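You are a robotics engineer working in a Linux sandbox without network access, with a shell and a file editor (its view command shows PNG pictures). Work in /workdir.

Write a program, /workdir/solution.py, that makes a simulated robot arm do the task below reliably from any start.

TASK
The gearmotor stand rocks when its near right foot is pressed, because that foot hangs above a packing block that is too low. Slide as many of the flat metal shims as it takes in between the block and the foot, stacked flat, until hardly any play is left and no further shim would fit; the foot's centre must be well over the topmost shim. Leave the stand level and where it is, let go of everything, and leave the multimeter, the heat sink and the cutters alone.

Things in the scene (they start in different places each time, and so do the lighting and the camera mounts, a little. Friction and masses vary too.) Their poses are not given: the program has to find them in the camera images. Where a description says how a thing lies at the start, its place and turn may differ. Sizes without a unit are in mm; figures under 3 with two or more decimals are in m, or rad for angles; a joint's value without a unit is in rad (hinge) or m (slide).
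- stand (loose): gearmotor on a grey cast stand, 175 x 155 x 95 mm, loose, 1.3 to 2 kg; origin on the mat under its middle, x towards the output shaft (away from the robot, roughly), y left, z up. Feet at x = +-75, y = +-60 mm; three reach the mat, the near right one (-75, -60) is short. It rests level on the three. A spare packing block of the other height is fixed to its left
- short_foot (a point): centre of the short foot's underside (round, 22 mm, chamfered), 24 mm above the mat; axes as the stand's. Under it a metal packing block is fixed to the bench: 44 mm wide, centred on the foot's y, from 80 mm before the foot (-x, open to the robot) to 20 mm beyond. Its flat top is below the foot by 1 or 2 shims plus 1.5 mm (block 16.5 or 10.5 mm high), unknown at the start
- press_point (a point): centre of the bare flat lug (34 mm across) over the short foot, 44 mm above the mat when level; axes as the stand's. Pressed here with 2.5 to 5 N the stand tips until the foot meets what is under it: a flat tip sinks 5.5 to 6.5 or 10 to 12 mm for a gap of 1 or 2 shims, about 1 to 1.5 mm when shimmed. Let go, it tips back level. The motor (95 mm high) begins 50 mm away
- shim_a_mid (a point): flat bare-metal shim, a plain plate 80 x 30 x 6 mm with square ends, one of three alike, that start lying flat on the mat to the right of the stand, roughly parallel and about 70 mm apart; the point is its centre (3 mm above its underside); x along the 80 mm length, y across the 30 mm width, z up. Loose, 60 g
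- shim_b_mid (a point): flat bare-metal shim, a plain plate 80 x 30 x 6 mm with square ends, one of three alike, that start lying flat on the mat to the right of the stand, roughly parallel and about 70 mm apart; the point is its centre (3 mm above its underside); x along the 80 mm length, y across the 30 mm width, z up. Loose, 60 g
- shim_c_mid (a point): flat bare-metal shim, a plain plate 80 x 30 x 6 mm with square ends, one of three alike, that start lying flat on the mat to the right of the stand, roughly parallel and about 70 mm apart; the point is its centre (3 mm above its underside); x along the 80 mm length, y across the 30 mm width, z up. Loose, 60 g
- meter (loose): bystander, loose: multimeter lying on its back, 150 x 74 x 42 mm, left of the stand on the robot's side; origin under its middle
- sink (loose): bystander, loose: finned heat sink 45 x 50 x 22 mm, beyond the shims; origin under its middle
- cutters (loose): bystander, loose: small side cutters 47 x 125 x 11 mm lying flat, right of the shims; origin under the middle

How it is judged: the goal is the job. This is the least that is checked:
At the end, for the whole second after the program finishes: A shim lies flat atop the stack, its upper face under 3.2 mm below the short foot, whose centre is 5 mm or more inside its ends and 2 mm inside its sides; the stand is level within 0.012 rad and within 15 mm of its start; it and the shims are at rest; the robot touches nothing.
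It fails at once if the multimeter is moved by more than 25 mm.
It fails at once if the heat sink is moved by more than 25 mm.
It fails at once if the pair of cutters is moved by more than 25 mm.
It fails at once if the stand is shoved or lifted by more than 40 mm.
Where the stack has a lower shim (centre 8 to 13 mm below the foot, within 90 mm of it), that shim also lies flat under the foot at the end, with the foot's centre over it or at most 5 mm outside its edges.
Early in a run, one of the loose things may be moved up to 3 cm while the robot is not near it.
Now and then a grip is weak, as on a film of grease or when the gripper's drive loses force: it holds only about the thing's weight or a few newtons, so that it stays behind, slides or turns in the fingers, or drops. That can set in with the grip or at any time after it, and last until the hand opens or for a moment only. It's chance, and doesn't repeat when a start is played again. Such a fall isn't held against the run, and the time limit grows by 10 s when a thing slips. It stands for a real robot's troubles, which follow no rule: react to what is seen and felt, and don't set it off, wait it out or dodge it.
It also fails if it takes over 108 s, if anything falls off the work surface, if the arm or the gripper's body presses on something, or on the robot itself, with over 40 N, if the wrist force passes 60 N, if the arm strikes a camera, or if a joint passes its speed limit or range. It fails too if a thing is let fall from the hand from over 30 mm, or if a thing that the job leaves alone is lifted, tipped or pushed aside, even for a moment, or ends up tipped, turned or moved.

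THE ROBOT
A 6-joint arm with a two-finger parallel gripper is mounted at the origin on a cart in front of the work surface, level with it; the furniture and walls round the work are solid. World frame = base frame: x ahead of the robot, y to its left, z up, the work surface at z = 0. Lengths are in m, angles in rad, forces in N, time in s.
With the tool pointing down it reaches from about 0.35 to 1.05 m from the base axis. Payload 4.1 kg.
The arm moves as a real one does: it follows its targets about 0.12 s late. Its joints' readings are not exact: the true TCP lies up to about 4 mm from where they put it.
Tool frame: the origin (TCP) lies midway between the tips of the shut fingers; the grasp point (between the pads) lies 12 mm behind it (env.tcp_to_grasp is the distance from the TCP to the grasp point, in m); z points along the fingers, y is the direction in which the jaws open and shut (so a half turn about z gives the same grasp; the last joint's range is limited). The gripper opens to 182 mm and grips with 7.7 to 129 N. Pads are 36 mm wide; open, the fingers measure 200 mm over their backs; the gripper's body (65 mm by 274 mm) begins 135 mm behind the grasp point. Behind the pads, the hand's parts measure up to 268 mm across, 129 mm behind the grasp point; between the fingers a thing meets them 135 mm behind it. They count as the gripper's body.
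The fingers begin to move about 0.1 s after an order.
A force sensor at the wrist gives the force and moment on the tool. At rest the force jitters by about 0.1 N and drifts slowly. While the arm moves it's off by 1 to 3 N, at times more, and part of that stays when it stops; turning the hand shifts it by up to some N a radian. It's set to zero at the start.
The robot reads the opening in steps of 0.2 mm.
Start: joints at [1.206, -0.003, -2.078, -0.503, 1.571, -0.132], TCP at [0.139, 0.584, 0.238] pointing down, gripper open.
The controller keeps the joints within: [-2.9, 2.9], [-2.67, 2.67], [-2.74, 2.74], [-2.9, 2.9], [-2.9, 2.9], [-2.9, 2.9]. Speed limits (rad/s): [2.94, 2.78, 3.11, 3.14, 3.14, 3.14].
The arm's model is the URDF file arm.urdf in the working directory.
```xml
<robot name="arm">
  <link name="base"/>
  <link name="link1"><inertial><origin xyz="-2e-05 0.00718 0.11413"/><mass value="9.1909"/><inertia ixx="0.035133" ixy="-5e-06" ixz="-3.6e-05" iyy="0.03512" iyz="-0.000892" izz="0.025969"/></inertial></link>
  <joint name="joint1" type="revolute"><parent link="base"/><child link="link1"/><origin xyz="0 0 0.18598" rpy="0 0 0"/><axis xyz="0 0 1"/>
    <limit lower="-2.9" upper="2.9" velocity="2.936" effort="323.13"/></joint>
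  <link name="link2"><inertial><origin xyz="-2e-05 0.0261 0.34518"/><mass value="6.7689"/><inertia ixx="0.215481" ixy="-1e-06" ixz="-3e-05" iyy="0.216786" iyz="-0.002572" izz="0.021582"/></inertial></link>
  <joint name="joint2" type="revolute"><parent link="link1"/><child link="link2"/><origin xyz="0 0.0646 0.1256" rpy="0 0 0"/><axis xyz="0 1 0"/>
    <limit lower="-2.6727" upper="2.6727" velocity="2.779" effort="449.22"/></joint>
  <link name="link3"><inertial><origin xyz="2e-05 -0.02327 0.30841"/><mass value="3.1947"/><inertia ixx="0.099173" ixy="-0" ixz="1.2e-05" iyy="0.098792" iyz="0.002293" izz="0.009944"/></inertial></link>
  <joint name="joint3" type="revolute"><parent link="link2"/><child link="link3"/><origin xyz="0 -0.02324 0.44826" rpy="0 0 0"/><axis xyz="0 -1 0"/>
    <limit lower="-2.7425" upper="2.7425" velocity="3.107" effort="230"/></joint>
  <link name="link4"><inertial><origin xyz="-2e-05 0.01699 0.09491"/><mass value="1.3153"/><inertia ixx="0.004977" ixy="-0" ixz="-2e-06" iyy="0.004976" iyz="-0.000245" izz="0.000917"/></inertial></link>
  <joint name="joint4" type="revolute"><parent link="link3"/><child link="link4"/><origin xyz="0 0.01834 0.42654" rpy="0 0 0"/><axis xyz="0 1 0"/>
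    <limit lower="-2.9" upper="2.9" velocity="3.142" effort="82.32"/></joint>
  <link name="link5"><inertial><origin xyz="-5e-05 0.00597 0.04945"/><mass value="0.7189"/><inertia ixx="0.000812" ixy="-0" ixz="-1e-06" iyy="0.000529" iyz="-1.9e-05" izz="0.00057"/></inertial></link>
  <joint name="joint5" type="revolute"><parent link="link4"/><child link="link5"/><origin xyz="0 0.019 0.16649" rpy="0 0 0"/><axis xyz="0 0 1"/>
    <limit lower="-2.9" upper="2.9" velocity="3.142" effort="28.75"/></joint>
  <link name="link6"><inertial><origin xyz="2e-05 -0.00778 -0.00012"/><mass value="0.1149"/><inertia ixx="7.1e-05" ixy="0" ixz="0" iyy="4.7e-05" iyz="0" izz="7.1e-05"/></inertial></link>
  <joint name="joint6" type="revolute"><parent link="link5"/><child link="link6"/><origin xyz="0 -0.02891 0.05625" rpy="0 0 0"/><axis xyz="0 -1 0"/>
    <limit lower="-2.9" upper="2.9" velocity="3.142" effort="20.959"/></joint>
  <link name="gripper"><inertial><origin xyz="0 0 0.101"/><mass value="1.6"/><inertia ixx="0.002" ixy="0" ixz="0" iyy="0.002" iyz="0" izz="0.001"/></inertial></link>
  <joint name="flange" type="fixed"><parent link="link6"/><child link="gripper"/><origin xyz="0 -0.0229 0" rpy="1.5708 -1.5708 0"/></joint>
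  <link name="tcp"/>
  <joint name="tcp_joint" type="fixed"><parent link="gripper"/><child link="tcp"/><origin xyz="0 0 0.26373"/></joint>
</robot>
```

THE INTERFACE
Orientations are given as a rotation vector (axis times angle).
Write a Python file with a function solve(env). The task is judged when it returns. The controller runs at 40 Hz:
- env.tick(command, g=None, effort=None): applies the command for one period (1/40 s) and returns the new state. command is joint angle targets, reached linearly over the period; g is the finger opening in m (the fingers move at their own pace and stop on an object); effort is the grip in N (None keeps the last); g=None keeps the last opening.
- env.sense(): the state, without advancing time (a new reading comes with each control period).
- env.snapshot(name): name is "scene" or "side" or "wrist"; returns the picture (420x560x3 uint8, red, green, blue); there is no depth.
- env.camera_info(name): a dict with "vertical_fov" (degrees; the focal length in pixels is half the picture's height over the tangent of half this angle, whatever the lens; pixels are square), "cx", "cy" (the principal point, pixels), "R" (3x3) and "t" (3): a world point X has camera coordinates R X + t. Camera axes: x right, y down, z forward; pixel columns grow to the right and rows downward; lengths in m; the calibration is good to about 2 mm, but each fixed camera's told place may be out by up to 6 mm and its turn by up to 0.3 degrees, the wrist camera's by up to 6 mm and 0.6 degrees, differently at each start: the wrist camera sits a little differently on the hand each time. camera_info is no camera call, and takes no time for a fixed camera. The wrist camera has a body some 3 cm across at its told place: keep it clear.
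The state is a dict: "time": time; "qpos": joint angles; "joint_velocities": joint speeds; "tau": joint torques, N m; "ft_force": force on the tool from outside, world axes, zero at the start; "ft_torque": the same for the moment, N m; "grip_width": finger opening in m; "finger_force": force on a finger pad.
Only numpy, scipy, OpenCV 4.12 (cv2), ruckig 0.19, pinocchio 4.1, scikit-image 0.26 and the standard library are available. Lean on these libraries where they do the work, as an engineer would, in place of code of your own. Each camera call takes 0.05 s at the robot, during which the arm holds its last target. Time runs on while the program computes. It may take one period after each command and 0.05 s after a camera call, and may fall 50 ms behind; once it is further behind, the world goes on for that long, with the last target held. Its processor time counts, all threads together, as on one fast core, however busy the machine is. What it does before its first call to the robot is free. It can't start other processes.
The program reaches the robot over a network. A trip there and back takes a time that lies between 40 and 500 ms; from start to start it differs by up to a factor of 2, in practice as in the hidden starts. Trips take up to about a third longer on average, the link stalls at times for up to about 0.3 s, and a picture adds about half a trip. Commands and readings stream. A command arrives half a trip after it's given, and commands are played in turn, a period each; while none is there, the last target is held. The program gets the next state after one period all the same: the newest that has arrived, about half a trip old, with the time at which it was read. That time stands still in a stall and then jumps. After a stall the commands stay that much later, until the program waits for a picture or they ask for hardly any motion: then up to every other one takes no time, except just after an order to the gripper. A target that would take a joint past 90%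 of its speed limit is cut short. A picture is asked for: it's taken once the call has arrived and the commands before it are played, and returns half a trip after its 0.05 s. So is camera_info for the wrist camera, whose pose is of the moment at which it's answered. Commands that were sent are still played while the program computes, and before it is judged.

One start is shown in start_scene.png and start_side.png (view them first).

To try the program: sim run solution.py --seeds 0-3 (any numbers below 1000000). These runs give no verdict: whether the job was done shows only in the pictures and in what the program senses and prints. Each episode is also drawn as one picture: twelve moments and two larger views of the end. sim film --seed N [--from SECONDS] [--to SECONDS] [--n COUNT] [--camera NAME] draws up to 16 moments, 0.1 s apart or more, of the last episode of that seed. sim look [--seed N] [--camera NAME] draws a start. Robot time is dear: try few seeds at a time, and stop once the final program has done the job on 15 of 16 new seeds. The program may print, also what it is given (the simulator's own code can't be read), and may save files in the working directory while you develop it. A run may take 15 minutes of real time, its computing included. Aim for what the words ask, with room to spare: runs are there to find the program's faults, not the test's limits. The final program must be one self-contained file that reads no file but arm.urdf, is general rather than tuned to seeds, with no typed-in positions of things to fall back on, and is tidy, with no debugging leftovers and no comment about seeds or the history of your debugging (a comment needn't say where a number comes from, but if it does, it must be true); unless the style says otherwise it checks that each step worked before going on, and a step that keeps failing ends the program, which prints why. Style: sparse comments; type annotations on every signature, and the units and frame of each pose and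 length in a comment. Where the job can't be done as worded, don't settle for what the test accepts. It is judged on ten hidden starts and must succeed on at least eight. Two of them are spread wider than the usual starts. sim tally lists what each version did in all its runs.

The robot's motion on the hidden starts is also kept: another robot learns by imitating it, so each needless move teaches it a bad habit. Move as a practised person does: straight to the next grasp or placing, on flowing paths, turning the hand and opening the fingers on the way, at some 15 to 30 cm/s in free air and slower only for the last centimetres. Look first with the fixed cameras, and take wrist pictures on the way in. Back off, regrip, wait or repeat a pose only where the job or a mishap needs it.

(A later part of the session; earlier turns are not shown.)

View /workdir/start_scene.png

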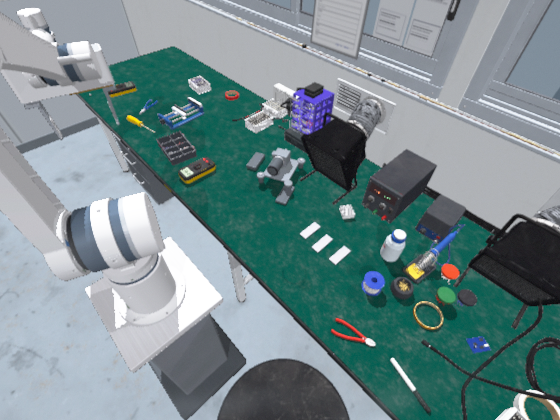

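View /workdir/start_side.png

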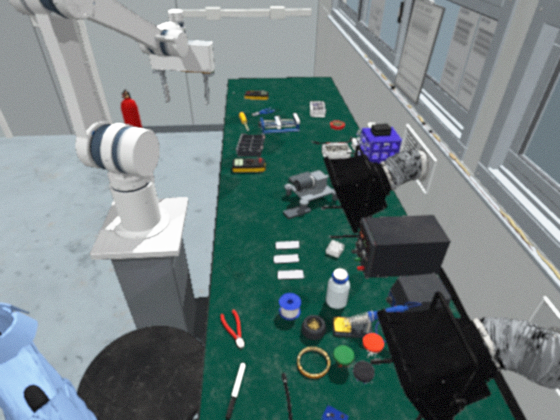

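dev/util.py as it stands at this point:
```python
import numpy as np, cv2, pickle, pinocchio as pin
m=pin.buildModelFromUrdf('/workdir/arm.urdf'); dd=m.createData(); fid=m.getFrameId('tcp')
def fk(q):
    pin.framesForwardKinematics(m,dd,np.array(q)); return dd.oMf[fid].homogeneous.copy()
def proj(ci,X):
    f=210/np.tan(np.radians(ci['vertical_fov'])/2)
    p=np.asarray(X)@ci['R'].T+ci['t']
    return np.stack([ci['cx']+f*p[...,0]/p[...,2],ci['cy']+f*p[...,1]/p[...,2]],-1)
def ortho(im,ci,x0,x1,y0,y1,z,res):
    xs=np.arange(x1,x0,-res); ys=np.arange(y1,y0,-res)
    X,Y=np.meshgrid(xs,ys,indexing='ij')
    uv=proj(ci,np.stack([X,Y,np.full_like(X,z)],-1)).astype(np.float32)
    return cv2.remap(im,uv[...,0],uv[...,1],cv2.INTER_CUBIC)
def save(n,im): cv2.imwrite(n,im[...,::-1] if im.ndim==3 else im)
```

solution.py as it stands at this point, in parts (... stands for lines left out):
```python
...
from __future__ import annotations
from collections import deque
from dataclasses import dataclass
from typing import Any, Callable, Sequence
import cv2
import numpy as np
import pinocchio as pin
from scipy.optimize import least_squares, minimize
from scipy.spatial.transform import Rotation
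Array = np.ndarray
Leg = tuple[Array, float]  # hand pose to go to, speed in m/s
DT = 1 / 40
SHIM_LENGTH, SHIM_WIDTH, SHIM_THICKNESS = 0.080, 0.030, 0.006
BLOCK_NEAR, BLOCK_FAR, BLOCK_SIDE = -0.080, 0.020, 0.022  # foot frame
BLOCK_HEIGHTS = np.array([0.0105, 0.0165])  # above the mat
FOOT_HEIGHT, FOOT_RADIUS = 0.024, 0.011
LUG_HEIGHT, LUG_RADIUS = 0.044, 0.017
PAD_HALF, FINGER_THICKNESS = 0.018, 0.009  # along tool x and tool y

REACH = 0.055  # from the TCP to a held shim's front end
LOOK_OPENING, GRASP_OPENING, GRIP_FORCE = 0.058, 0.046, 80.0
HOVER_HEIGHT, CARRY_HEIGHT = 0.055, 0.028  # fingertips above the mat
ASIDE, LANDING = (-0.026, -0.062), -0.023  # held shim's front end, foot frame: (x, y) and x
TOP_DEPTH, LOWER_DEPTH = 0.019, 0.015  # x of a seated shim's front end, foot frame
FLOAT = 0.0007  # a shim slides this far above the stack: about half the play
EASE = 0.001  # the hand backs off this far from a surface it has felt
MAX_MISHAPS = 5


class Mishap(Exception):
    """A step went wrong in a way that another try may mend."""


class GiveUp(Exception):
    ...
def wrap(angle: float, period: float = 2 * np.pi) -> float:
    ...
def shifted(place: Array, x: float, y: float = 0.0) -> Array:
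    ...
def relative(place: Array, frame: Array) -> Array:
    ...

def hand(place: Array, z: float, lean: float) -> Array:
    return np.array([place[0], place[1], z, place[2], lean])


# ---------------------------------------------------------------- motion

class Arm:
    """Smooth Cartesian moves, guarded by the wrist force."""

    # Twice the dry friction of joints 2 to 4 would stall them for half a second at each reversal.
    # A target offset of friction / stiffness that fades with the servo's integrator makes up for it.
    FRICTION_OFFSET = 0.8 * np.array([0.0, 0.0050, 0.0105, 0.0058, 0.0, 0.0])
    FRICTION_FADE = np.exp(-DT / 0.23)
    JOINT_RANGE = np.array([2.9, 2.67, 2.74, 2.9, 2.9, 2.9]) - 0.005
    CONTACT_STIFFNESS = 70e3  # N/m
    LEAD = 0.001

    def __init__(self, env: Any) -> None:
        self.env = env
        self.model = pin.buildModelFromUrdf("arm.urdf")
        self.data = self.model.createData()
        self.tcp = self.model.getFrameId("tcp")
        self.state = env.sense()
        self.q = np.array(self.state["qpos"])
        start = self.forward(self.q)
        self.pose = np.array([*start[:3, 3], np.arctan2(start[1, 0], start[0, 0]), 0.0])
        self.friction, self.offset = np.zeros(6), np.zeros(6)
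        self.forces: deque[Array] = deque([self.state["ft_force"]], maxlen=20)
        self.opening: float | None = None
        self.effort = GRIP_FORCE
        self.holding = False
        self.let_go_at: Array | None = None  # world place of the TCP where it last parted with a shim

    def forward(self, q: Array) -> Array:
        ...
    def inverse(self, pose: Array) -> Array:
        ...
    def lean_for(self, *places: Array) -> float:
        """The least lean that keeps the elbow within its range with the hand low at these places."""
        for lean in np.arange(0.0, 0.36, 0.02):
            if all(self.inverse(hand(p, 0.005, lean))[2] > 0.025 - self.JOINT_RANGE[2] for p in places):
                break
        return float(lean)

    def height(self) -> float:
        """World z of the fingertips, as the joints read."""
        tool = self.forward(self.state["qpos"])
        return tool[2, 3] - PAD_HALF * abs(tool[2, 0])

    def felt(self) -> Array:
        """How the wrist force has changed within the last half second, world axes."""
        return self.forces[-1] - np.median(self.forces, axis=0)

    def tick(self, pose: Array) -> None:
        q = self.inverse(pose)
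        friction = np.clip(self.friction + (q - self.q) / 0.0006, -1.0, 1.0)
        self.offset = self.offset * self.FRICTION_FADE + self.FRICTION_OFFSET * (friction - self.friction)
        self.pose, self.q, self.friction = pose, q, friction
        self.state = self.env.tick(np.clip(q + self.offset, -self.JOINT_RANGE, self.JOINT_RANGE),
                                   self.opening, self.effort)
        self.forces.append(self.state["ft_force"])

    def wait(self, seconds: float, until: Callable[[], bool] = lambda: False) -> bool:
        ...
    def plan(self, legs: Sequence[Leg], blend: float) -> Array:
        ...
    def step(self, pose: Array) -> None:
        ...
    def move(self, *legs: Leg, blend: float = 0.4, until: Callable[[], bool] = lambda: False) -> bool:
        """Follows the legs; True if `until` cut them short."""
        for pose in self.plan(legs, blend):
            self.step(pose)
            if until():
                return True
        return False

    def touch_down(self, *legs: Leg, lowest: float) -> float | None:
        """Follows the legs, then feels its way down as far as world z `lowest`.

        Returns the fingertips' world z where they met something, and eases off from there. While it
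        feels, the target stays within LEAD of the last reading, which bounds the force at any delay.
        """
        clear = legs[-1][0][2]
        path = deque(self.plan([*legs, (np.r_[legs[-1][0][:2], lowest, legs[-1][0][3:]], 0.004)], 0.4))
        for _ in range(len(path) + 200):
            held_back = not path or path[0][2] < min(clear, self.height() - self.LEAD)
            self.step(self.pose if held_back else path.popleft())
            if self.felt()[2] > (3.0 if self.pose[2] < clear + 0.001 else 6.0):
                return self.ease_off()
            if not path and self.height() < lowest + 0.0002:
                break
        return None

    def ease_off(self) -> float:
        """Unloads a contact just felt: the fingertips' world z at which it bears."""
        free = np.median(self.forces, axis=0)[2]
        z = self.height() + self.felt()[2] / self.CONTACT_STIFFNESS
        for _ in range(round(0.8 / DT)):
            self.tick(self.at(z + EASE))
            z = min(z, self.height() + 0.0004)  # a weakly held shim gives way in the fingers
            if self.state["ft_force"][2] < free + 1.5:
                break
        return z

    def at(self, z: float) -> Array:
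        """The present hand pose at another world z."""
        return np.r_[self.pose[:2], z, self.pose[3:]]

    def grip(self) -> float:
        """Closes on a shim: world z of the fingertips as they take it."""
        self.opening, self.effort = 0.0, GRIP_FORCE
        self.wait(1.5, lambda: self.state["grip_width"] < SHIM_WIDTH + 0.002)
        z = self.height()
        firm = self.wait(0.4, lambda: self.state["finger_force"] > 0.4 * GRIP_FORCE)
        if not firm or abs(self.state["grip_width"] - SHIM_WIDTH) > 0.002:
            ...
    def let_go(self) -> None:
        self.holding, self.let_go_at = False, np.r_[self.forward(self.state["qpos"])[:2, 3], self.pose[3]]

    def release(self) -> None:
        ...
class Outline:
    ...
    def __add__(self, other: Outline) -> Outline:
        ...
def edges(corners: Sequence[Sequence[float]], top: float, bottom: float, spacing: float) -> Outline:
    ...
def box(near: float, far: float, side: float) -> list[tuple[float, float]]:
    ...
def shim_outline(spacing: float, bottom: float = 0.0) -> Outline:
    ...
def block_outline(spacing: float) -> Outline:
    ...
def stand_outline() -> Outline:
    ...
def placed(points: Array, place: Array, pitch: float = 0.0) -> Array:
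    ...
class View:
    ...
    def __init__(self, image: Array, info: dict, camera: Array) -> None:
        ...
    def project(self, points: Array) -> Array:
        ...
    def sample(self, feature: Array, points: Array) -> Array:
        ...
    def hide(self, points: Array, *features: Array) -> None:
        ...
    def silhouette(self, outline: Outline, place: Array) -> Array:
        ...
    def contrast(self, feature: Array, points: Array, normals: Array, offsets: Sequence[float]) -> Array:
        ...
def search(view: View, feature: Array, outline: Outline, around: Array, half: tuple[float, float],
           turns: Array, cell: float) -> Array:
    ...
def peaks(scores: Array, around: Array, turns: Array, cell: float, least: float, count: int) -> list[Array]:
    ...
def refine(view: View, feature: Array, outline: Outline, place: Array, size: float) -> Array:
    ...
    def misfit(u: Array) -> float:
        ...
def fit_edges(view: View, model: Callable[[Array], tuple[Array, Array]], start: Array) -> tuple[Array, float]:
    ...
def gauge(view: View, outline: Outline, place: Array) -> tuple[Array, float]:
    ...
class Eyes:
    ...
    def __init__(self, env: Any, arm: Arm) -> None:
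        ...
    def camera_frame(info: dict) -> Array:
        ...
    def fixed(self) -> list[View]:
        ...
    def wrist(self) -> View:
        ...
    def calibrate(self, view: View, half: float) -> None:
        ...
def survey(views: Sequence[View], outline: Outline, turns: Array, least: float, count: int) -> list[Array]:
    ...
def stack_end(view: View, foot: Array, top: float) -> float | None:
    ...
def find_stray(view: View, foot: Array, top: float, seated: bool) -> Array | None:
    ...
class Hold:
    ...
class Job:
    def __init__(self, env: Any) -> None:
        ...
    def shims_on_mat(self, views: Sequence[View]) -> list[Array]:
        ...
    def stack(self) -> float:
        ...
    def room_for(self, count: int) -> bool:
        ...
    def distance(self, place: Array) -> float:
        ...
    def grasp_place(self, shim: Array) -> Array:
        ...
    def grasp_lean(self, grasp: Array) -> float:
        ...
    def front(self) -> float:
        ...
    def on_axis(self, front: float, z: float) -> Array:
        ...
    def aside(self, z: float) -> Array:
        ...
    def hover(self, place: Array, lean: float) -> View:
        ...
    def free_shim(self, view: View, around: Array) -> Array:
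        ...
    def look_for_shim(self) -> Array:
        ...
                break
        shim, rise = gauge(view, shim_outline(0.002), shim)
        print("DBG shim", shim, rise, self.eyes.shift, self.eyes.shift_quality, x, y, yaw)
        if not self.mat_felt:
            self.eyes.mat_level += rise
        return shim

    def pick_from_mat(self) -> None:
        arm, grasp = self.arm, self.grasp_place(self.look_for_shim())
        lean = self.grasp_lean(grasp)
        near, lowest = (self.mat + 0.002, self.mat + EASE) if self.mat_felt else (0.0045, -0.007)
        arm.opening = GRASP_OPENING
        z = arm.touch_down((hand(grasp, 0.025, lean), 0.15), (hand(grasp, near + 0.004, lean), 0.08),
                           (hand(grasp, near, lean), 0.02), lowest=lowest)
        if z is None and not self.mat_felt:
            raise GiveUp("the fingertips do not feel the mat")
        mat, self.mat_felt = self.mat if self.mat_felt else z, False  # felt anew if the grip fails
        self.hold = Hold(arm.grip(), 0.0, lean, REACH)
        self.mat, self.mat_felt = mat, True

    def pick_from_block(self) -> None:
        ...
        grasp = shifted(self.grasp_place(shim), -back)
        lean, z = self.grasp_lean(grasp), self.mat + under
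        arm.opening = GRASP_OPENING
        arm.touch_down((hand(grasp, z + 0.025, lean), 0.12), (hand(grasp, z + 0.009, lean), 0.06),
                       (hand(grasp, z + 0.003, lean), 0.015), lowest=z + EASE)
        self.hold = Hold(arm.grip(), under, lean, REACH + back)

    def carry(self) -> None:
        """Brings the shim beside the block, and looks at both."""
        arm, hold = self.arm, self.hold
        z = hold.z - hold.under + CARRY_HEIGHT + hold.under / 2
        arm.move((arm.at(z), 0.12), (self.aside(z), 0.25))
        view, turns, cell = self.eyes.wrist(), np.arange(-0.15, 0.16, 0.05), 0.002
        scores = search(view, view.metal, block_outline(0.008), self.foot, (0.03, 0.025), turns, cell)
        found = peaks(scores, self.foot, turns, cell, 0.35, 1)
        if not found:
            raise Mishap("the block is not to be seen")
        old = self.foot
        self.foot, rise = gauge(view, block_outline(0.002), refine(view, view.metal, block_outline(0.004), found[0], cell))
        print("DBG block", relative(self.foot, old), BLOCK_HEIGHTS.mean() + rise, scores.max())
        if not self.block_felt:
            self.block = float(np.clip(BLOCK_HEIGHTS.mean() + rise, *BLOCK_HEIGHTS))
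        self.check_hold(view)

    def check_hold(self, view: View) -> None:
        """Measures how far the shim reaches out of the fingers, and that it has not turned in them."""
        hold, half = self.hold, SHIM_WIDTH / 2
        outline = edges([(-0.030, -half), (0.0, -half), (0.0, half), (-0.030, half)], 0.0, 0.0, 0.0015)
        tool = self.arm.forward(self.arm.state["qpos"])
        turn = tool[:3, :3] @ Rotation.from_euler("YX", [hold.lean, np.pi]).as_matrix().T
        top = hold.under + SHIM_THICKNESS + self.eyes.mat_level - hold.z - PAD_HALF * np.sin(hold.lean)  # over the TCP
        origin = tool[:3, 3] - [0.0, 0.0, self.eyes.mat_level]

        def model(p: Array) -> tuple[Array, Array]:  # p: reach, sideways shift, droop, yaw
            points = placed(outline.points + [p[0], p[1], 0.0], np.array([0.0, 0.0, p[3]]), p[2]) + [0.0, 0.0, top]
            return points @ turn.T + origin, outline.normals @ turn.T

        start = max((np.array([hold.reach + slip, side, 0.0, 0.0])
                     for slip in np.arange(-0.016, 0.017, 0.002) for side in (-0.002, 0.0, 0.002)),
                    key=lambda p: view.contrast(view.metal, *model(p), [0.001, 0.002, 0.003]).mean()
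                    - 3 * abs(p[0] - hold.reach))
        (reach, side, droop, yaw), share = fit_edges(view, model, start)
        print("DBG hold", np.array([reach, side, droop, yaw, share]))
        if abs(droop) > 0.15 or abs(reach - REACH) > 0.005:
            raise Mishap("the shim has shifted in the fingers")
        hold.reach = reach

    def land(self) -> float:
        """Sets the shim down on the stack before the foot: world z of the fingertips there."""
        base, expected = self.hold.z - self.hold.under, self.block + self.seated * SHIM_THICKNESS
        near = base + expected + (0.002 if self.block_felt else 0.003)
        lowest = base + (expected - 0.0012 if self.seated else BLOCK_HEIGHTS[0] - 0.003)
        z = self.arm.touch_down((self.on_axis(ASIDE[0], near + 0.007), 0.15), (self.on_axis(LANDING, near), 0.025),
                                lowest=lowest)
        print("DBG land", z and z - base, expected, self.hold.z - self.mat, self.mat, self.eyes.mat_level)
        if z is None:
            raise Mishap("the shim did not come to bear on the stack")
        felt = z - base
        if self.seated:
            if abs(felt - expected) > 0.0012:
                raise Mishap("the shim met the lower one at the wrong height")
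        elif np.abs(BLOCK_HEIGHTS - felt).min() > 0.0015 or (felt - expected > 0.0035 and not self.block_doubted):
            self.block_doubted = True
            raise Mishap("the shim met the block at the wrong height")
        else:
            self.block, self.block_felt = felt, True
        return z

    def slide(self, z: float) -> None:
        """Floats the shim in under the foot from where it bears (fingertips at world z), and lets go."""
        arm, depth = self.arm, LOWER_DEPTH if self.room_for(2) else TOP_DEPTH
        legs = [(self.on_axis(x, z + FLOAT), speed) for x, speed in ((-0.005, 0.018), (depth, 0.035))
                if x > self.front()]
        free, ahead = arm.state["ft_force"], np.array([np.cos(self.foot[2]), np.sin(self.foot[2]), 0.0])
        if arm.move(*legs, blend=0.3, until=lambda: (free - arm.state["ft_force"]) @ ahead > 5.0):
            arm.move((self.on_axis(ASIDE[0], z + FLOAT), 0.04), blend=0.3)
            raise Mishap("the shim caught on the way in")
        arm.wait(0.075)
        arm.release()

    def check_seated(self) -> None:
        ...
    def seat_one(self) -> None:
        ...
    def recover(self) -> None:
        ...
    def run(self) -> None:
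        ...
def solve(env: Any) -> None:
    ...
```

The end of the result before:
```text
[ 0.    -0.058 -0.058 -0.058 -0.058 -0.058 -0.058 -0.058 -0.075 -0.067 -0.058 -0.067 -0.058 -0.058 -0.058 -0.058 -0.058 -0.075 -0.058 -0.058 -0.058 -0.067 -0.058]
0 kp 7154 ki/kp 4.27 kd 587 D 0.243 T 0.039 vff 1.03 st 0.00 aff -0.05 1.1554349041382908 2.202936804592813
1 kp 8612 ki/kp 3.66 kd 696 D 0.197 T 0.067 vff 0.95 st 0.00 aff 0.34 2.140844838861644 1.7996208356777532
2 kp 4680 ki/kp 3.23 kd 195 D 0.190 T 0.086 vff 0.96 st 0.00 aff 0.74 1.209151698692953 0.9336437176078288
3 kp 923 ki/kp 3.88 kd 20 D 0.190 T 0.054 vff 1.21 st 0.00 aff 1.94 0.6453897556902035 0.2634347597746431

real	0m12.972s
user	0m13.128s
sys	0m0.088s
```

```bash
cd /workdir/dev; cat > id2.py <<'E'
from util import *
np.set_printoptions(precision=3,suppress=True,linewidth=200)
L=pickle.load(open('/workdir/data/e2.pkl','rb'))
k0=np.nonzero(L[:,0]==4)[0][-8]; t=L[:,1]-k0/40; L=L[k0:]; t=t[k0:]
qc=L[:,8:14]; q=L[:,14:20]; tau=L[:,20:26]
G=np.array([pin.computeGeneralizedGravity(m,dd,x).copy() for x in q]); r=tau-G
FC=[29.8,24,18,5.8];B=[36,31,18,2];M=[15,22.5,10.7,.63]
K0=[4500,6000,3000,1000]
N=len(t); h=.0025; rng=np.random.default_rng(0); tc=np.arange(len(t))/40; n_=400
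for j in range(1,4):
    mu=np.array([np.log(K0[j]),np.log(4.4),np.log(.06 if j<3 else .025),.19,np.log(.05),.8,.1,0.0]); sd=np.array([.5,.4,.6,.04,.7,.4,.15,.4])
    for it in range(25):
        P=mu+sd*rng.standard_normal((n_,8)); kp=np.exp(P[:,0]); ki=kp*np.exp(P[:,1]); kd=np.minimum(kp*np.exp(P[:,2]),M[j]/h*.8); D=P[:,3]; T=np.exp(P[:,4])+h; ff=P[:,5]; st=np.maximum(P[:,6],0); af=P[:,7]
        x=np.full(n_,q[0,j]); ref=x*0+qc[0,j]; v=0*x; I=(r[0,j]-kp*(ref-x))/ki; X=[];U=[]; vr0=0*x
        for n in range(int(N/40/h)):
            u=np.interp(n*h-D,tc,qc[:,j]); vr=(u-ref)/T; ref=ref+vr*h; e=ref-x; I+=e*h
            f=kp*e+ki*I+kd*(ff*vr-v)+af*M[j]*(vr-vr0)/h; vr0=vr
            fc=FC[j]*(1+st*np.exp(-(v/.005)**2)); w=v+h*(f-B[j]*v)/M[j]; v=np.sign(w)*np.maximum(abs(w)-h*fc/M[j],0); x=x+h*v; X.append(x);U.append(f)
        k=np.clip((t[:N-20]/h).astype(int),0,len(X)-1); X=np.array(X)[k]; U=np.array(U)[k]
        ex=np.abs(X-q[:N-20,j,None]).mean(0); eu=np.abs(U-r[:N-20,j,None])[20:].mean(0); c=np.nan_to_num(ex+eu/K0[j],nan=9)
        b=np.argsort(c)[:30]; mu=P[b].mean(0); sd=.5*sd+.6*P[b].std(0)
    i=b[0]; print(j,'kp %.0f ki/kp %.2f kd %.0f D %.3f T %.3f vff %.2f st %.2f aff %.2f'%(kp[i],ki[i]/kp[i],kd[i],D[i],T[i],ff[i],st[i],af[i]),ex[i]*1e3,eu[i])
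    if j>=1: print(np.c_[t,(qc[:,j]-qc[0,j])*1e3,(q[:,j]-qc[0,j])*1e3,r[:,j]][8:40:2].T, '\n',(X[8:40:2,i]-qc[0,j])*1e3,'\n',U[8:40:2,i])
E
time python id2.py
```

```text
1 kp 6749 ki/kp 4.13 kd 541 D 0.200 T 0.043 vff 1.04 st 0.00 aff 0.38 0.1256499820835192 0.657410414817677
[[  0.142   0.175   0.242   0.292   0.342   0.392   0.442   0.492   0.533   0.592   0.642   0.692   0.742   0.792   0.833   0.883]
 [ -0.364  -1.091  -1.818  -2.545  -3.271  -3.997  -4.36   -4.36   -4.36   -4.36   -4.36   -4.36   -4.36   -4.36   -4.36   -4.36 ]
 [  0.19    0.19    0.205   0.165   0.205   0.183   0.216   0.234   0.162   0.203   0.174   0.197   0.072  -0.462  -1.165  -1.974]
 [ 19.634  19.6    19.154  18.981  17.507  13.116   7.432   1.007  -4.721 -14.042 -21.858 -27.269 -28.502 -26.067 -24.45  -22.984]] 
 [ 0.183  0.183  0.183  0.183  0.183  0.183  0.183  0.183  0.183  0.183  0.183  0.058 -0.295 -0.849 -1.423 -2.12 ] 
 [ 19.777  19.611  19.266  19.01   18.754  13.588   7.505   1.043  -5.09  -14.482 -23.715 -25.633 -26.196 -25.592 -24.722 -23.816]
2 kp 3863 ki/kp 3.64 kd 238 D 0.177 T 0.063 vff 0.94 st 0.28 aff 0.40 0.16743451401901177 1.1000190510982428
[[  0.142   0.175   0.242   0.292   0.342   0.392   0.442   0.492   0.533   0.592   0.642   0.692   0.742   0.792   0.833   0.883]
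 [  0.044   0.132   0.221   0.31    0.399   0.488   0.533   0.533   0.533   0.533   0.533   0.533   0.533   0.533   0.533   0.533]
 [ -0.046  -0.013  -0.034  -0.02   -0.042  -0.033  -0.023   0.007  -0.049  -0.032  -0.002  -0.027  -0.019  -0.046  -0.016   0.039]
 [-17.702 -17.688 -17.718 -17.701 -17.629 -17.369 -17.061 -16.646 -16.291 -15.646 -15.192 -14.759 -14.514 -14.173 -13.85  -13.457]] 
 [-0.044 -0.044 -0.044 -0.044 -0.044 -0.044 -0.044 -0.044 -0.044 -0.044 -0.044 -0.044 -0.044 -0.044 -0.044 -0.044] 
 [-17.721 -17.701 -17.659 -17.627 -17.596 -17.245 -16.883 -16.45  -16.029 -15.385 -14.755 -14.387 -13.966 -13.553 -13.205 -12.798]
3 kp 1196 ki/kp 3.99 kd 39 D 0.154 T 0.085 vff 0.87 st 0.00 aff 0.24 0.11721694769157119 0.07946346460955153
[[ 0.142  0.175  0.242  0.292  0.342  0.392  0.442  0.492  0.533  0.592  0.642  0.692  0.742  0.792  0.833  0.883]
 [ 0.408  1.223  2.039  2.855  3.67   4.485  4.893  4.893  4.893  4.893  4.893  4.893  4.893  4.893  4.893  4.893]
 [-0.028 -0.008  0.035  0.007 -0.001 -0.02  -0.053  0.023 -0.033 -0.02  -0.039 -0.019  0.02   0.017  0.01   0.235]
 [-5.759 -5.769 -5.732 -5.704 -5.714 -5.127 -4.242 -3.023 -1.971 -0.056  1.502  2.91   4.208  5.353  6.397  6.412]] 
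 [-0.014 -0.014 -0.014 -0.014 -0.014 -0.014 -0.014 -0.014 -0.014 -0.014 -0.014 -0.014 -0.014 -0.014  0.089  0.845] 
 [-5.769 -5.767 -5.763 -5.76  -5.641 -5.055 -4.177 -3.051 -1.916 -0.138  1.512  2.894  4.182  5.418  6.058  5.853]

real	0m21.322s
user	0m21.260s
sys	0m0.324s
```

```bash
cd /workdir; python - <<'E'
s=open('solution.py').read()
def rep(a,b):
    global s
    assert s.count(a)==1,(s.count(a),a); s=s.replace(a,b)
def between(a,b,new):
    global s
    i=s.index(a); j=s.index(b,i); s=s[:i]+new+s[j:]
between("class Arm:","    JOINT_RANGE",'''class FrictionOffset:
    """Target offsets that make the servos of joints 1 to 4 supply their friction and inertia at once.

    Without them a joint that reverses sticks for half a second, and the fingertips stray by millimetres.
    The figures were fitted to logged torques (N m, rad, s).
    """

    KP, KD = np.array([7000.0, 6750.0, 3900.0, 1200.0]), np.array([580.0, 540.0, 240.0, 39.0])
    KI = 4.0 * KP
    DRY, VISCOUS = np.array([29.8, 24.0, 18.0, 5.8]), np.array([36.0, 31.0, 18.0, 2.0])
    INERTIA = np.array([10.0, 14.0, 6.0, 0.4])

    def __init__(self) -> None:
        self.direction, self.speed, self.integral, self.offset = np.zeros((4, 4))

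    def update(self, change: Array) -> Array:
        """Offsets for a period in which the joints' targets move by `change`."""
        speed = change[:4] / DT
        self.direction = np.clip(self.direction + change[:4] / 0.0003, -1.0, 1.0)
        torque = self.DRY * self.direction + self.VISCOUS * speed + self.INERTIA * np.clip((speed - self.speed) / DT, -2, 2)
        self.offset = ((torque - self.KI * self.integral + self.KD * self.offset / DT)
                       / (self.KP + self.KI * DT + self.KD / DT))
        self.integral, self.speed = self.integral + self.offset * DT, speed
        return np.r_[self.offset, 0.0, 0.0]


class Arm:
    """Smooth Cartesian moves, guarded by the wrist force."""

''')
rep("        self.friction, self.offset = np.zeros(6), np.zeros(6)\n","        self.friction = FrictionOffset()\n")
between("        friction = np.clip(self.friction + (q","        self.forces.append",'''        target = np.clip(q + self.friction.update(q - self.q), -self.JOINT_RANGE, self.JOINT_RANGE)
        self.pose, self.q = pose, q
        self.state = self.env.tick(target, self.opening, self.effort)
''')
between("    def touch_down(","    def at(self",'''    def touch_down(self, *legs: Leg, lowest: float) -> float | None:
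        """Follows the legs, then feels its way down as far as world z `lowest`.

        Returns the fingertips' world z where they met something, and eases off from there. The hand
        drifts back as it feels: pressed straight down, the arm wedges and is six times as stiff.
        """
        start = legs[-1][0]
        end = hand(shifted(start[[0, 1, 3]], -DRIFT * (start[2] - lowest)), lowest, start[4])
        path = deque(self.plan([*legs, (end, CREEP * np.hypot(1.0, DRIFT))], 0.4))
        for _ in range(len(path) + 120):
            ahead = not path or path[0][2] < min(start[2], self.height() - self.LEAD)
            self.step(self.pose if ahead else path.popleft())
            if self.felt()[2] > (2.5 if self.pose[2] < start[2] + 0.001 else 6.0):
                return self.ease_off()
            if not path and self.height() < lowest + 0.0003:
                break
        return None

    def ease_off(self) -> float:
        """Unloads a contact just felt, the way it came: the fingertips' world z at which it bears."""
        free = np.median(self.forces, axis=0)[2]
        z = self.height() + self.felt()[2] / self.CONTACT_STIFFNESS
        rise = z + EASE - self.pose[2]
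        clear = hand(shifted(self.pose[[0, 1, 3]], DRIFT * np.clip(rise, 0.0, 0.003)), z + EASE, self.pose[4])
        for pose in np.linspace(self.pose, clear, 5)[1:]:
            self.tick(pose)
        for _ in range(round(0.8 / DT)):
            z = min(z, self.height() + 0.0004)  # a weakly held shim gives way in the fingers
            if self.state["ft_force"][2] < free + 1.5:
                break
            self.tick(clear)
        return z

''')
rep("    LEAD = 0.001\n","    LEAD = 0.002  # the most a feeling hand's target gets below its last reading, if the link stalls\n")
rep("MAX_MISHAPS = 5","CREEP, DRIFT = 0.004, 1.4  # feeling for a surface: m/s down, and m back per m down\nMAX_MISHAPS = 5")
open('solution.py','w').write(s)
E
cat > dev/mock.py <<'E'
import sys,os; sys.path.insert(0,'/workdir'); os.chdir('/workdir')
from util import *
import solution as S
from solution import *
np.set_printoptions(precision=2,suppress=True,linewidth=200)
KP=np.array([7100,6750,3900,1200.]);KI=KP*np.array([4.2,4.1,3.65,4]);KD=np.array([585,540,240,39.]);FC=np.array([29.8,24,18,5.8]);B=np.array([36,31,18,2.]);M=np.array([15,22.5,10.7,.9])
class Env:
    def __init__(s,q,floor,mu,trip):
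        s.q=q.copy();s.v=np.zeros(4);s.ref=q.copy();s.I=np.zeros(4);s.cm=[q.copy()]*(2+round(trip/2*40)+2);s.t=0;s.floor=floor;s.mu=mu;s.anchor=None;s.F=np.zeros(3);s.vr0=np.zeros(4)
        s.st=[s.state()]*(1+round(trip/2*40)); s.log=[]
    def state(s): return dict(time=s.t,qpos=s.q.copy(),ft_force=s.F+np.random.randn(3)*.15,grip_width=.03,finger_force=0)
    def sense(s): return s.st[0]
    def tick(s,c,g=None,e=None):
        s.cm.append(c.copy()); a,b=s.cm[0],s.cm[1]; s.cm.pop(0); h=.0005; n=50
        J=pin.computeFrameJacobian(m,dd,s.q,fid,pin.LOCAL_WORLD_ALIGNED)[:3]; p0=fk(s.q)[:3,3]; q0=s.q.copy()
        for i in range(n):
            vr=(a+(b-a)*i/n-s.ref)/.055; s.ref=s.ref+vr*h; e=(s.ref-s.q)[:4]; p=p0+J@(s.q-q0); pv=J[:,:4]@s.v
            d=s.floor-p[2]
            if d>0:
                if s.anchor is None: s.anchor=p[:2].copy()
                fz=max(1.3e5*d-300*pv[2],0); ft=1e5*(s.anchor-p[:2])-300*pv[:2]; k=np.linalg.norm(ft)
                if k>s.mu*fz: ft*=s.mu*fz/k; s.anchor=p[:2]+ft/1e5
                s.F=np.r_[ft,fz]
            else: s.anchor=None; s.F=np.zeros(3)
            if s.F[2]<15: s.I+=e*h
            f=KP*e+KI*s.I+KD*(vr[:4]-s.v)+.35*M*(vr[:4]-s.vr0)/h+J[:,:4].T@s.F; s.vr0=vr[:4]
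            fc=FC*(1+.12*np.exp(-(s.v/.005)**2)); w=s.v+h*(f-B*s.v)/M; s.v=np.sign(w)*np.maximum(abs(w)-h*fc/M,0); s.q[:4]+=h*s.v; s.q[4:]=s.ref[4:]
        s.t+=.025; s.st.append(s.state()); s.st.pop(0); s.log.append(np.r_[p,s.F]); return s.st[0]
def start(pose,floor,mu,trip):
    e=Env(np.array([-.1,.4,-2.5,-1.3,1.571,-.1]),-1,1,.1); q=Arm(e).inverse(pose); e=Env(q,floor,mu,trip); return e,Arm(e)
E
cat > dev/m1.py <<'E'
from mock import *
for drift in (0,1.0,1.4,1.8):
  S.DRIFT=drift
  for r in (.42,.5,.62):
    out=[]
    for fl in (.0035,.0025,0,-.003):
      for trip in (.1,.2):
        g=np.array([r,0,0.]); e,a=start(hand(shifted(g,-.05,.1),.1,0),fl,1.0,trip); a.move((hand(shifted(g,-.008),.055,0),.28),blend=.55); a.wait(.3); t=e.t; g=shifted(g,.004)
        z=a.touch_down((hand(g,.025,0),.15),(hand(g,.0085,0),.08),(hand(g,.0045,0),.02),lowest=-.007); t=e.t-t; a.wait(.25); L=np.array(e.log)
        out.append('%2.0fN %.1fs %+.1f/%+.1f'%(np.linalg.norm(L[:,3:],axis=1).max(),t,(z-fl)*1e3,(L[-1,2]-fl)*1e3))
    print(drift,r,' | '.join(out))
E
cd dev; time python m1.py
```

```text
0 0.42 44N 1.7s +0.1/+1.0 | 63N 2.0s -0.1/+0.8 | 42N 2.0s +0.1/+1.0 | 63N 2.3s -0.1/+0.8 | 41N 2.6s +0.1/+1.0 | 62N 2.9s -0.1/+0.8 | 36N 3.3s +0.0/+0.9 | 56N 3.7s -0.0/+0.7
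0 0.5 38N 1.7s +0.1/+1.1 | 54N 2.0s +0.0/+0.9 | 36N 2.0s +0.0/+1.1 | 54N 2.3s +0.0/+0.9 | 36N 2.6s +0.0/+1.0 | 54N 2.9s -0.0/+0.8 | 34N 3.3s +0.0/+0.9 | 53N 3.7s +0.0/+0.7
0 0.62 28N 1.7s +0.0/+1.2 | 43N 2.0s +0.1/+1.0 | 28N 2.0s +0.1/+1.1 | 43N 2.3s +0.1/+1.0 | 24N 2.6s +0.0/+1.0 | 42N 2.9s +0.0/+0.9 | 25N 3.3s +0.0/+1.0 | 43N 3.7s +0.0/+0.8
1.0 0.42 27N 1.8s +0.0/+1.0 | 30N 2.1s +0.0/+0.8 | 21N 2.0s +0.0/+1.0 | 27N 2.3s +0.0/+0.9 | 19N 2.7s +0.0/+0.9 | 26N 3.0s +0.0/+0.9 | 20N 3.4s +0.0/+1.0 | 27N 3.8s +0.0/+0.9
1.0 0.5 19N 1.8s +0.0/+0.8 | 27N 2.1s +0.0/+0.6 | 17N 2.1s +0.0/+0.7 | 23N 2.4s +0.0/+0.7 | 15N 2.7s +0.0/+0.7 | 22N 3.0s +0.0/+0.7 | 16N 3.4s +0.0/+0.7 | 22N 3.8s +0.0/+0.7
1.0 0.62 13N 1.8s +0.0/+0.7 | 19N 2.5s +0.0/-0.1 | 18N 2.1s +0.0/+0.6 | 30N 2.8s +0.0/-0.2 | 14N 2.7s +0.0/+0.6 | 23N 3.4s +0.0/-0.2 | 13N 3.5s +0.0/+0.6 | 20N 4.2s +0.0/-0.2
1.4 0.42 21N 1.9s +0.0/+0.7 | 22N 2.1s +0.0/+0.6 | 12N 2.1s +0.0/+0.6 | 17N 2.4s +0.0/+0.4 | 15N 2.7s +0.0/+0.7 | 21N 3.0s +0.0/+0.5 | 15N 3.5s +0.0/+0.7 | 22N 3.8s +0.0/+0.6
1.4 0.5 20N 2.1s +0.0/+0.7 | 25N 2.6s +0.0/-0.1 | 12N 2.1s +0.0/+0.6 | 16N 2.4s +0.0/+0.2 | 13N 2.7s +0.0/+0.7 | 16N 3.0s +0.0/+0.2 | 13N 3.5s +0.0/+0.7 | 17N 3.8s +0.0/+0.2
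1.4 0.62 48N 2.5s -0.0/-0.3 | 54N 2.7s -0.0/-0.4 | 34N 2.6s +0.0/-0.2 | 37N 2.8s +0.0/-0.3 | 36N 3.4s -0.0/-0.2 | 38N 3.6s -0.0/-0.3 | 36N 4.1s -0.0/-0.2 | 38N 4.3s -0.0/-0.3
1.8 0.42 24N 2.1s +0.0/+0.8 | 22N 2.3s +0.0/+0.6 | 20N 2.4s +0.0/+0.6 | 25N 2.9s -0.0/-0.1 | 18N 2.8s +0.0/+0.7 | 22N 3.3s +0.0/+0.7 | 18N 3.5s +0.0/+0.6 | 21N 4.0s +0.0/+0.7
1.8 0.5 40N 2.4s +0.0/-0.2 | 41N 2.6s +0.0/-0.2 | 31N 2.6s +0.0/-0.2 | 37N 2.8s +0.0/-0.2 | 30N 3.2s +0.0/-0.2 | 36N 3.4s +0.0/-0.2 | 28N 4.0s +0.0/-0.1 | 37N 4.3s -0.0/-0.2
1.8 0.62 58N 2.5s -0.0/-0.4 | 53N 2.5s +0.0/-0.3 | 44N 2.6s +0.0/-0.3 | 55N 2.8s +0.0/-0.4 | 44N 3.2s +0.0/-0.3 | 67N 3.6s -0.1/-0.4 | 58N 4.1s -0.0/-0.4 | 66N 4.3s -0.1/-0.4

real	0m28.449s
user	0m28.758s
sys	0m0.096s
```

```bash
cd /workdir; python - <<'E'
s=open('solution.py').read()
i=s.index("        rise = z + EASE"); j=s.index("        for _ in range(round(0.8")
s=s[:i]+s[j:]
s=s.replace('''            self.tick(clear)
        return z''','''            self.tick(self.at(min(clear, self.pose[2] + 0.001)))
        return z''')
s=s.replace('''CONTACT_STIFFNESS
        for _''','''CONTACT_STIFFNESS
        clear = z + EASE
        for _''')
s=s.replace("just felt, the way it came:","just felt:")
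open('solution.py','w').write(s)
E
cd dev; sed -i 's/for drift in (0,1.0,1.4,1.8)/for drift in (1.1,1.4,1.7)/' m1.py; python m1.py
cat > m2.py <<'E'
from mock import *
for hump in (0,.001):
 for r in (.42,.5,.62):
  for trip in (.1,.2):
    f=np.array([r+.08,0,0.1]); P=lambda x,z,y=0: hand(shifted(f,x-.055,y),z,0); fl=.019
    e,a=start(P(-.05,.03,-.15),fl,.5,trip); a.move((P(-.026,.030,-.062),.25)); a.wait(.3); t=e.t; n0=len(e.log)
    z=a.touch_down((P(-.023,fl+.0085),.15),(P(-.022,fl+.0025),.025),lowest=fl-.003); t=e.t-t; n=len(e.log)
    fr=relative(a.pose[[0,1,3]],f)[0]+.055
    a.move((P(fr+.003,z+EASE+hump),.018),(P(-.014,z+FLOAT),.018),(P(-.005,z+FLOAT),.018),(P(.019,z+FLOAT),.035),blend=.3); a.wait(.4); n2=len(e.log)
    a.move((a.at(a.pose[2]+.012),.08),(P(0,.06),.15))
    L=np.array(e.log); x=np.array([relative(np.r_[l[:2],0],f)[0]+.055 for l in L])*1e3; h=(L[:,2]-fl)*1e3
    print(hump,r,trip,'%.0fN %.1fs'%(np.linalg.norm(L[:,3:],axis=1).max(),t),'maxfront %.1f start %.1f'%(x[n0:n].max(),fr*1e3),'slideF %.1f'%L[n:,5].max(),'min h %.2f'%h[n:n2].min(),np.interp([-24,-22,-20,-17,-14,-11,-8,0,10,18],np.maximum.accumulate(x[n:n2]),h[n:n2]),'lift %.2f'%h[n2:].min())
E
python m2.py
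```

```text
1.1 0.42 27N 1.7s +0.0/+1.4 | 28N 1.9s +0.0/+1.4 | 18N 1.9s +0.0/+1.3 | 24N 2.2s +0.0/+1.4 | 19N 2.5s +0.0/+1.3 | 25N 2.8s +0.0/+1.4 | 18N 3.3s +0.0/+1.2 | 26N 3.6s +0.0/+1.2
1.1 0.5 22N 1.7s +0.0/+1.4 | 26N 1.9s +0.0/+1.5 | 14N 1.9s +0.0/+1.4 | 20N 2.2s +0.0/+1.6 | 12N 2.5s +0.0/+1.3 | 19N 2.8s +0.0/+1.3 | 14N 3.3s +0.0/+1.1 | 23N 3.6s +0.0/+1.2
1.1 0.62  8N 1.7s +0.0/+1.5 | 25N 2.2s -0.0/+0.9 | 13N 1.9s +0.0/+1.3 | 19N 2.2s +0.0/+1.2 | 11N 2.6s +0.0/+1.0 | 13N 2.5s +0.0/-0.1 |  9N 3.3s +0.0/+1.1 | 16N 3.7s +0.0/+0.4
1.4 0.42 21N 1.7s +0.0/+1.3 | 22N 1.9s +0.0/+1.5 | 12N 1.9s +0.0/+1.4 | 17N 2.2s +0.0/+1.4 | 15N 2.5s +0.0/+1.4 | 21N 2.8s +0.0/+1.3 | 15N 3.3s +0.0/+1.1 | 22N 3.6s +0.0/+1.1
1.4 0.5 16N 1.7s +0.0/+1.5 | 20N 2.0s +0.0/+1.3 |  8N 1.9s +0.0/+1.4 | 12N 2.2s +0.0/+1.2 |  9N 2.5s +0.0/+1.3 | 13N 2.8s +0.0/+1.0 | 10N 3.3s +0.0/+1.1 | 16N 3.6s +0.0/+0.7
1.4 0.62 20N 1.8s -0.0/+0.7 | 21N 2.2s -0.0/+0.6 |  8N 1.9s +0.0/+1.4 | 13N 2.2s +0.0/+1.1 | 12N 2.6s -0.0/+0.6 | 18N 3.0s -0.0/+0.1 | 13N 3.4s -0.0/+0.4 | 19N 3.9s -0.0/-0.0
1.7 0.42 15N 1.6s +0.0/+1.4 | 15N 1.9s +0.0/+1.4 | 12N 2.0s -0.0/+1.3 | 18N 2.4s -0.0/+0.8 | 10N 2.5s +0.0/+1.3 | 17N 2.8s +0.0/+1.0 | 11N 3.3s +0.0/+1.0 | 18N 3.6s +0.0/+0.7
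1.7 0.5 12N 1.7s +0.0/+1.4 | 15N 2.0s +0.0/+1.1 | 11N 2.0s -0.0/+1.1 | 12N 1.9s +0.0/-0.0 |  7N 2.5s +0.0/+1.3 | 12N 2.8s +0.0/+1.0 |  8N 3.3s +0.0/+1.1 | 13N 3.6s +0.0/+0.7
1.7 0.62 17N 1.8s -0.0/+0.7 | 18N 2.1s -0.0/+0.6 | 10N 1.9s +0.0/+1.4 | 15N 2.2s +0.0/+0.9 | 14N 2.6s -0.0/+0.6 | 20N 3.0s -0.0/+0.1 | 11N 3.1s +0.0/-0.0 | 15N 3.3s +0.0/-0.1
0 0.42 0.1 14N 2.1s maxfront -22.3 start -26.9 slideF 0.0 min h 0.19 [0.86 0.61 0.48 0.54 0.63 0.68 0.71 0.71 0.71 0.74] lift 0.51
0 0.42 0.2 20N 2.4s maxfront -22.3 start -27.5 slideF 0.0 min h 0.18 [0.39 0.35 0.41 0.56 0.64 0.69 0.71 0.71 0.72 0.75] lift 0.52
0 0.5 0.1 8N 2.0s maxfront -22.2 start -26.8 slideF 0.0 min h 0.20 [0.95 0.69 0.48 0.51 0.61 0.68 0.71 0.71 0.72 0.75] lift 0.50
0 0.5 0.2 16N 2.4s maxfront -22.2 start -27.5 slideF 0.0 min h 0.02 [0.19 0.22 0.31 0.49 0.61 0.67 0.7  0.71 0.71 0.74] lift 0.50
0 0.62 0.1 8N 2.1s maxfront -22.1 start -26.9 slideF 1.2 min h -0.02 [0.94 0.67 0.44 0.46 0.59 0.67 0.71 0.71 0.72 0.76] lift 0.55
0 0.62 0.2 13N 2.4s maxfront -22.1 start -27.5 slideF 0.0 min h -0.00 [0.11 0.13 0.23 0.45 0.6  0.68 0.71 0.72 0.72 0.76] lift 0.55
0.001 0.42 0.1 12N 2.0s maxfront -22.3 start -26.8 slideF 0.0 min h 0.23 [1.94 2.36 1.7  0.66 0.47 0.61 0.69 0.71 0.72 0.75] lift 0.52
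0.001 0.42 0.2 20N 2.4s maxfront -22.3 start -27.5 slideF 0.0 min h 0.18 [1.98 1.97 1.14 0.59 0.55 0.64 0.7  0.71 0.72 0.74] lift 0.51
0.001 0.5 0.1 8N 2.0s maxfront -22.2 start -26.8 slideF 0.0 min h 0.20 [2.17 2.19 1.22 0.56 0.53 0.63 0.7  0.71 0.72 0.75] lift 0.51
0.001 0.5 0.2 16N 2.4s maxfront -22.2 start -27.5 slideF 0.0 min h 0.02 [1.83 1.35 0.74 0.52 0.55 0.64 0.7  0.71 0.71 0.74] lift 0.49
0.001 0.62 0.1 8N 2.1s maxfront -22.1 start -26.9 slideF 1.2 min h -0.02 [2.03 1.74 1.08 0.68 0.61 0.67 0.71 0.71 0.72 0.75] lift 0.54
0.001 0.62 0.2 13N 2.4s maxfront -22.1 start -27.5 slideF 0.0 min h -0.00 [1.26 0.96 0.72 0.64 0.63 0.68 0.72 0.72 0.73 0.77] lift 0.55
```

```bash
cd /workdir; python - <<'E'
s=open('solution.py').read()
def rep(a,b):
    global s
    assert s.count(a)==1,(s.count(a),a); s=s.replace(a,b)
def between(a,b,new):
    global s
    i=s.index(a); j=s.index(b,i); s=s[:i]+new+s[j:]
rep("0.004, 1.4 ","0.004, 1.35 ")
rep("(-0.026, -0.062), -0.023","(-0.026, -0.062), -0.021")
between("    def pick_from_mat(","    def carry(",'''    def reach_down(self, grasp: Array, near: float, lowest: float) -> float | None:
        """Lowers the open fingers round a shim, feeling from world z `near` on: z of what they meet."""
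        start, lean = shifted(grasp, 0.003), self.grasp_lean(grasp)
        self.arm.opening = GRASP_OPENING
        return self.arm.touch_down((hand(start, near + 0.020, lean), 0.15), (hand(start, near + 0.004, lean), 0.08),
                                   (hand(start, near, lean), 0.02), lowest=lowest)

    def take(self, grasp: Array, under: float) -> None:
        """Grips the shim whose usual TCP place is `grasp`, and which lies `under` above the mat."""
        z = self.arm.grip()
        self.hold = Hold(z, under, self.arm.pose[4], REACH - relative(self.arm.place(), grasp)[0])

    def pick_from_mat(self) -> None:
        grasp = self.grasp_place(self.look_for_shim())
        if self.mat_felt:
            self.reach_down(grasp, self.mat + 0.0025, self.mat + EASE)
        elif (z := self.reach_down(grasp, 0.0045, -0.007)) is None:
            raise GiveUp("the fingertips do not feel the mat")
        else:
            self.mat = z
        self.mat_felt = False  # to be felt anew if the grip fails
        self.take(grasp, 0.0)
        self.mat_felt = True

    def pick_from_block(self) -> None:
        shim, self.stray = self.stray, None
        grasp, under, back = self.grasp_place(shim), self.stack(), 0.0
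        if self.seated and relative(shim, self.foot)[0] < LOWER_DEPTH - SHIM_LENGTH:  # tipped off the lower shim
            under, back = under - SHIM_THICKNESS, 0.006
        self.reach_down(shifted(grasp, -back), self.mat + under + 0.003, self.mat + under + EASE)
        self.take(grasp, under)

''')
rep('''    def felt(self)''','''    def place(self) -> Array:
        """World place of the TCP, as the joints read."""
        return np.r_[self.forward(self.state["qpos"])[:2, 3], self.pose[3]]

    def felt(self)''')
rep('''False, np.r_[self.forward(self.state["qpos"])[:2, 3], self.pose[3]]''','False, self.place()')
rep("abs(droop) > 0.15 or abs(reach - REACH) > 0.005","abs(droop) > 0.12 or not -0.005 < reach - REACH < 0.012")
between("        near = base + expected +","        print(\"DBG land",'''        high = BLOCK_HEIGHTS[1] if not self.block_felt and self.block > 0.012 else expected  # if in doubt, the higher
        near = base + high + 0.002
        lowest = base + (expected - 0.0012 if self.seated else BLOCK_HEIGHTS[0] - 0.003)
        z = self.arm.touch_down((self.on_axis(LANDING - 0.003, near + 0.006), 0.15),
                                (self.on_axis(LANDING, near), 0.025), lowest=lowest)
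''')
between("        legs = [(self.on_axis(x, z + FLOAT)","        free, ahead",'''        front = self.front()
        legs = [(self.on_axis(front + 0.003, z + EASE + 0.0005), 0.018)] if front < -0.020 else []
        legs += [(self.on_axis(x, z + FLOAT), speed)
                 for x, speed in ((-0.014, 0.018), (-0.005, 0.018), (depth, 0.035)) if x > front]
''')
open('solution.py','w').write(s)
E
sim run dev/rec.py --seeds 2-5
```

```text
seed 2: ran (43.78 s, 0.13 s of it while the program computed)
  peaks (forces smoothed over 0.04 s; joint_speed as a share of its limit): {'wrist_N': 19.74, 'joint_speed': 0.36}
  printed:
    DBG shim [ 0.4778 -0.0532  0.0812] -0.0028981729233346462 [ 0.005 -0.001  0.   ] 0.84683824 -0.000328338001857978 -0.00933519264261901 0.001448681941083052
    mishap: the shim slipped out of the fingers
    DBG shim [ 0.4779 -0.0531  0.0765] 0.0005381905309897163 [ 0.005 -0.001  0.   ] 0.84683824 0.0030195580852077357 -0.0009303592957541954 0.05490985910884083
    DBG block [ 0.003  -0.0099 -0.0274] 0.010084466213667315 0.9767251
    DBG hold [ 0.0542 -0.0001  0.0299 -0.0021  1.    ]
    DBG land 0.010502498355470966 0.0105 0.0009963936255198177 0.0021622325027665056 -0.0028981729233346462
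    DBG end -0.07000000000000003
    mishap: the shim stayed behind on the stack
    DBG end None
    mishap: the shim is not under the foot
    DBG stray [-0.0373 -0.0028 -0.0103]
    DBG end -0.05300000000000002
    DBG shim [ 0.4897 -0.125   0.0436] 0.0011778059558644517 [ 0.005 -0.001  0.   ] 0.84683824 -0.00018630797617612502 0.00018269947863999082 -0.003116575455340609
    DBG block [-0.0001 -0.0004 -0.0005] 0.00944256562967354 0.95936733
    DBG hold [ 0.0534 -0.0001  0.0285 -0.0025  1.    ]
    DBG land 0.01623718040042533 0.016502498355470966 0.000971547662804596 0.0021622325027665056 -0.0028981729233346462
    DBG end -0.04200000000000001
    2 shim(s) seated; 1.5 mm of play is left
    tag e639 t 42.4
seed 3: ran (27.43 s, 0.14 s of it while the program computed)
  peaks (forces smoothed over 0.04 s; joint_speed as a share of its limit): {'wrist_N': 10.36, 'joint_speed': 0.23}
  printed:
    DBG shim [ 0.6024 -0.0488 -0.1584] 0.0017060907133517648 [0.001 0.    0.   ] 0.8781943 -0.0036426608933757968 0.001822614977458566 0.005842112927357146
    DBG block [-0.0005  0.0027  0.0109] 0.010685459680871316 0.9995505
    DBG hold [ 0.0571  0.0004  0.0244 -0.0016  1.    ]
    DBG land 0.010390231312359876 0.010685459680871316 0.0009728563827546785 0.0026901840928735734 0.0017060907133517648
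    DBG end -0.06700000000000003
    DBG shim [ 0.597  -0.1178 -0.2775] 0.0011783054622379575 [0.001 0.    0.   ] 0.8781943 -0.004204505211874636 0.0017294963726456872 -0.0034061134029694795
    DBG block [0.0002 0.0003 0.0013] 0.010789406376593876 0.9999804
    DBG hold [ 0.0528  0.0004  0.0361 -0.0021  1.    ]
    DBG land 0.0163073441073252 0.016390231312359876 0.001023499391570374 0.0026901840928735734 0.0017060907133517648
    DBG end -0.06500000000000003
    2 shim(s) seated; 1.5 mm of play is left
    tag 898f t 26.05
seed 4: ran (28.44 s, 0.14 s of it while the program computed)
  peaks (forces smoothed over 0.04 s; joint_speed as a share of its limit): {'wrist_N': 9.75, 'joint_speed': 0.19}
  printed:
    DBG shim [ 0.5305 -0.0954  0.0868] -0.006550511483564853 [-0.001 -0.001  0.   ] 0.62231374 0.003710276433160134 -0.0012970089523734437 0.009857756928627337
    DBG block [ 0.002  -0.0022  0.0138] 0.010136058479806578 0.9996642
    DBG hold [ 0.0572  0.0014  0.0046 -0.0013  1.    ]
    DBG land 0.010498246583392266 0.0105 0.0014257616399196253 0.0023854853432534883 -0.006550511483564853
    DBG end -0.06700000000000003
    DBG shim [ 0.5467 -0.1662  0.1363] 0.0012353125143915215 [-0.002 -0.001  0.   ] 0.6229342 -0.001182803776639076 -0.00039323156656388334 0.0016168219402543649
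    DBG block [-0.0008 -0.0007 -0.0006] 0.009765876113234826 0.99986404
    DBG hold [0.0541 0.0012 0.0262 0.0035 1.    ]
    DBG land 0.01635310112576347 0.016498246583392266 0.0010421899587773082 0.0023854853432534883 -0.006550511483564853
    DBG end -0.06600000000000003
    2 shim(s) seated; 1.5 mm of play is left
    tag 4e34 t 27.0833
seed 5: ran (15.91 s, 0.08 s of it while the program computed)
  peaks (forces smoothed over 0.04 s; joint_speed as a share of its limit): {'wrist_N': 10.16, 'joint_speed': 0.2}
  printed:
    DBG shim [ 0.5156 -0.0281 -0.1465] -0.0021593622253601986 [-0.004 -0.001  0.   ] 0.7601887 0.00019434534365532556 -0.005097762230515754 -0.023263252691993808
    DBG block [ 0.0011 -0.0079  0.0077] 0.014337980252378769 0.95418596
    DBG hold [ 0.0575 -0.0003  0.0686 -0.0011  1.    ]
    DBG land 0.016559113521396305 0.014337980252378769 0.0012516881826985893 0.002286874827577034 -0.0021593622253601986
    DBG end -0.06500000000000003
    1 shim(s) seated; 1.5 mm of play is left
    tag 2423 t 14.5333
seed 2 drawn, picture: /workdir/pics/film_25_2.png
seed 3 drawn, picture: /workdir/pics/film_25_3.png
seed 4 drawn, picture: /workdir/pics/film_25_4.png
seed 5 drawn, picture: /workdir/pics/film_25_5.png
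4 run
```

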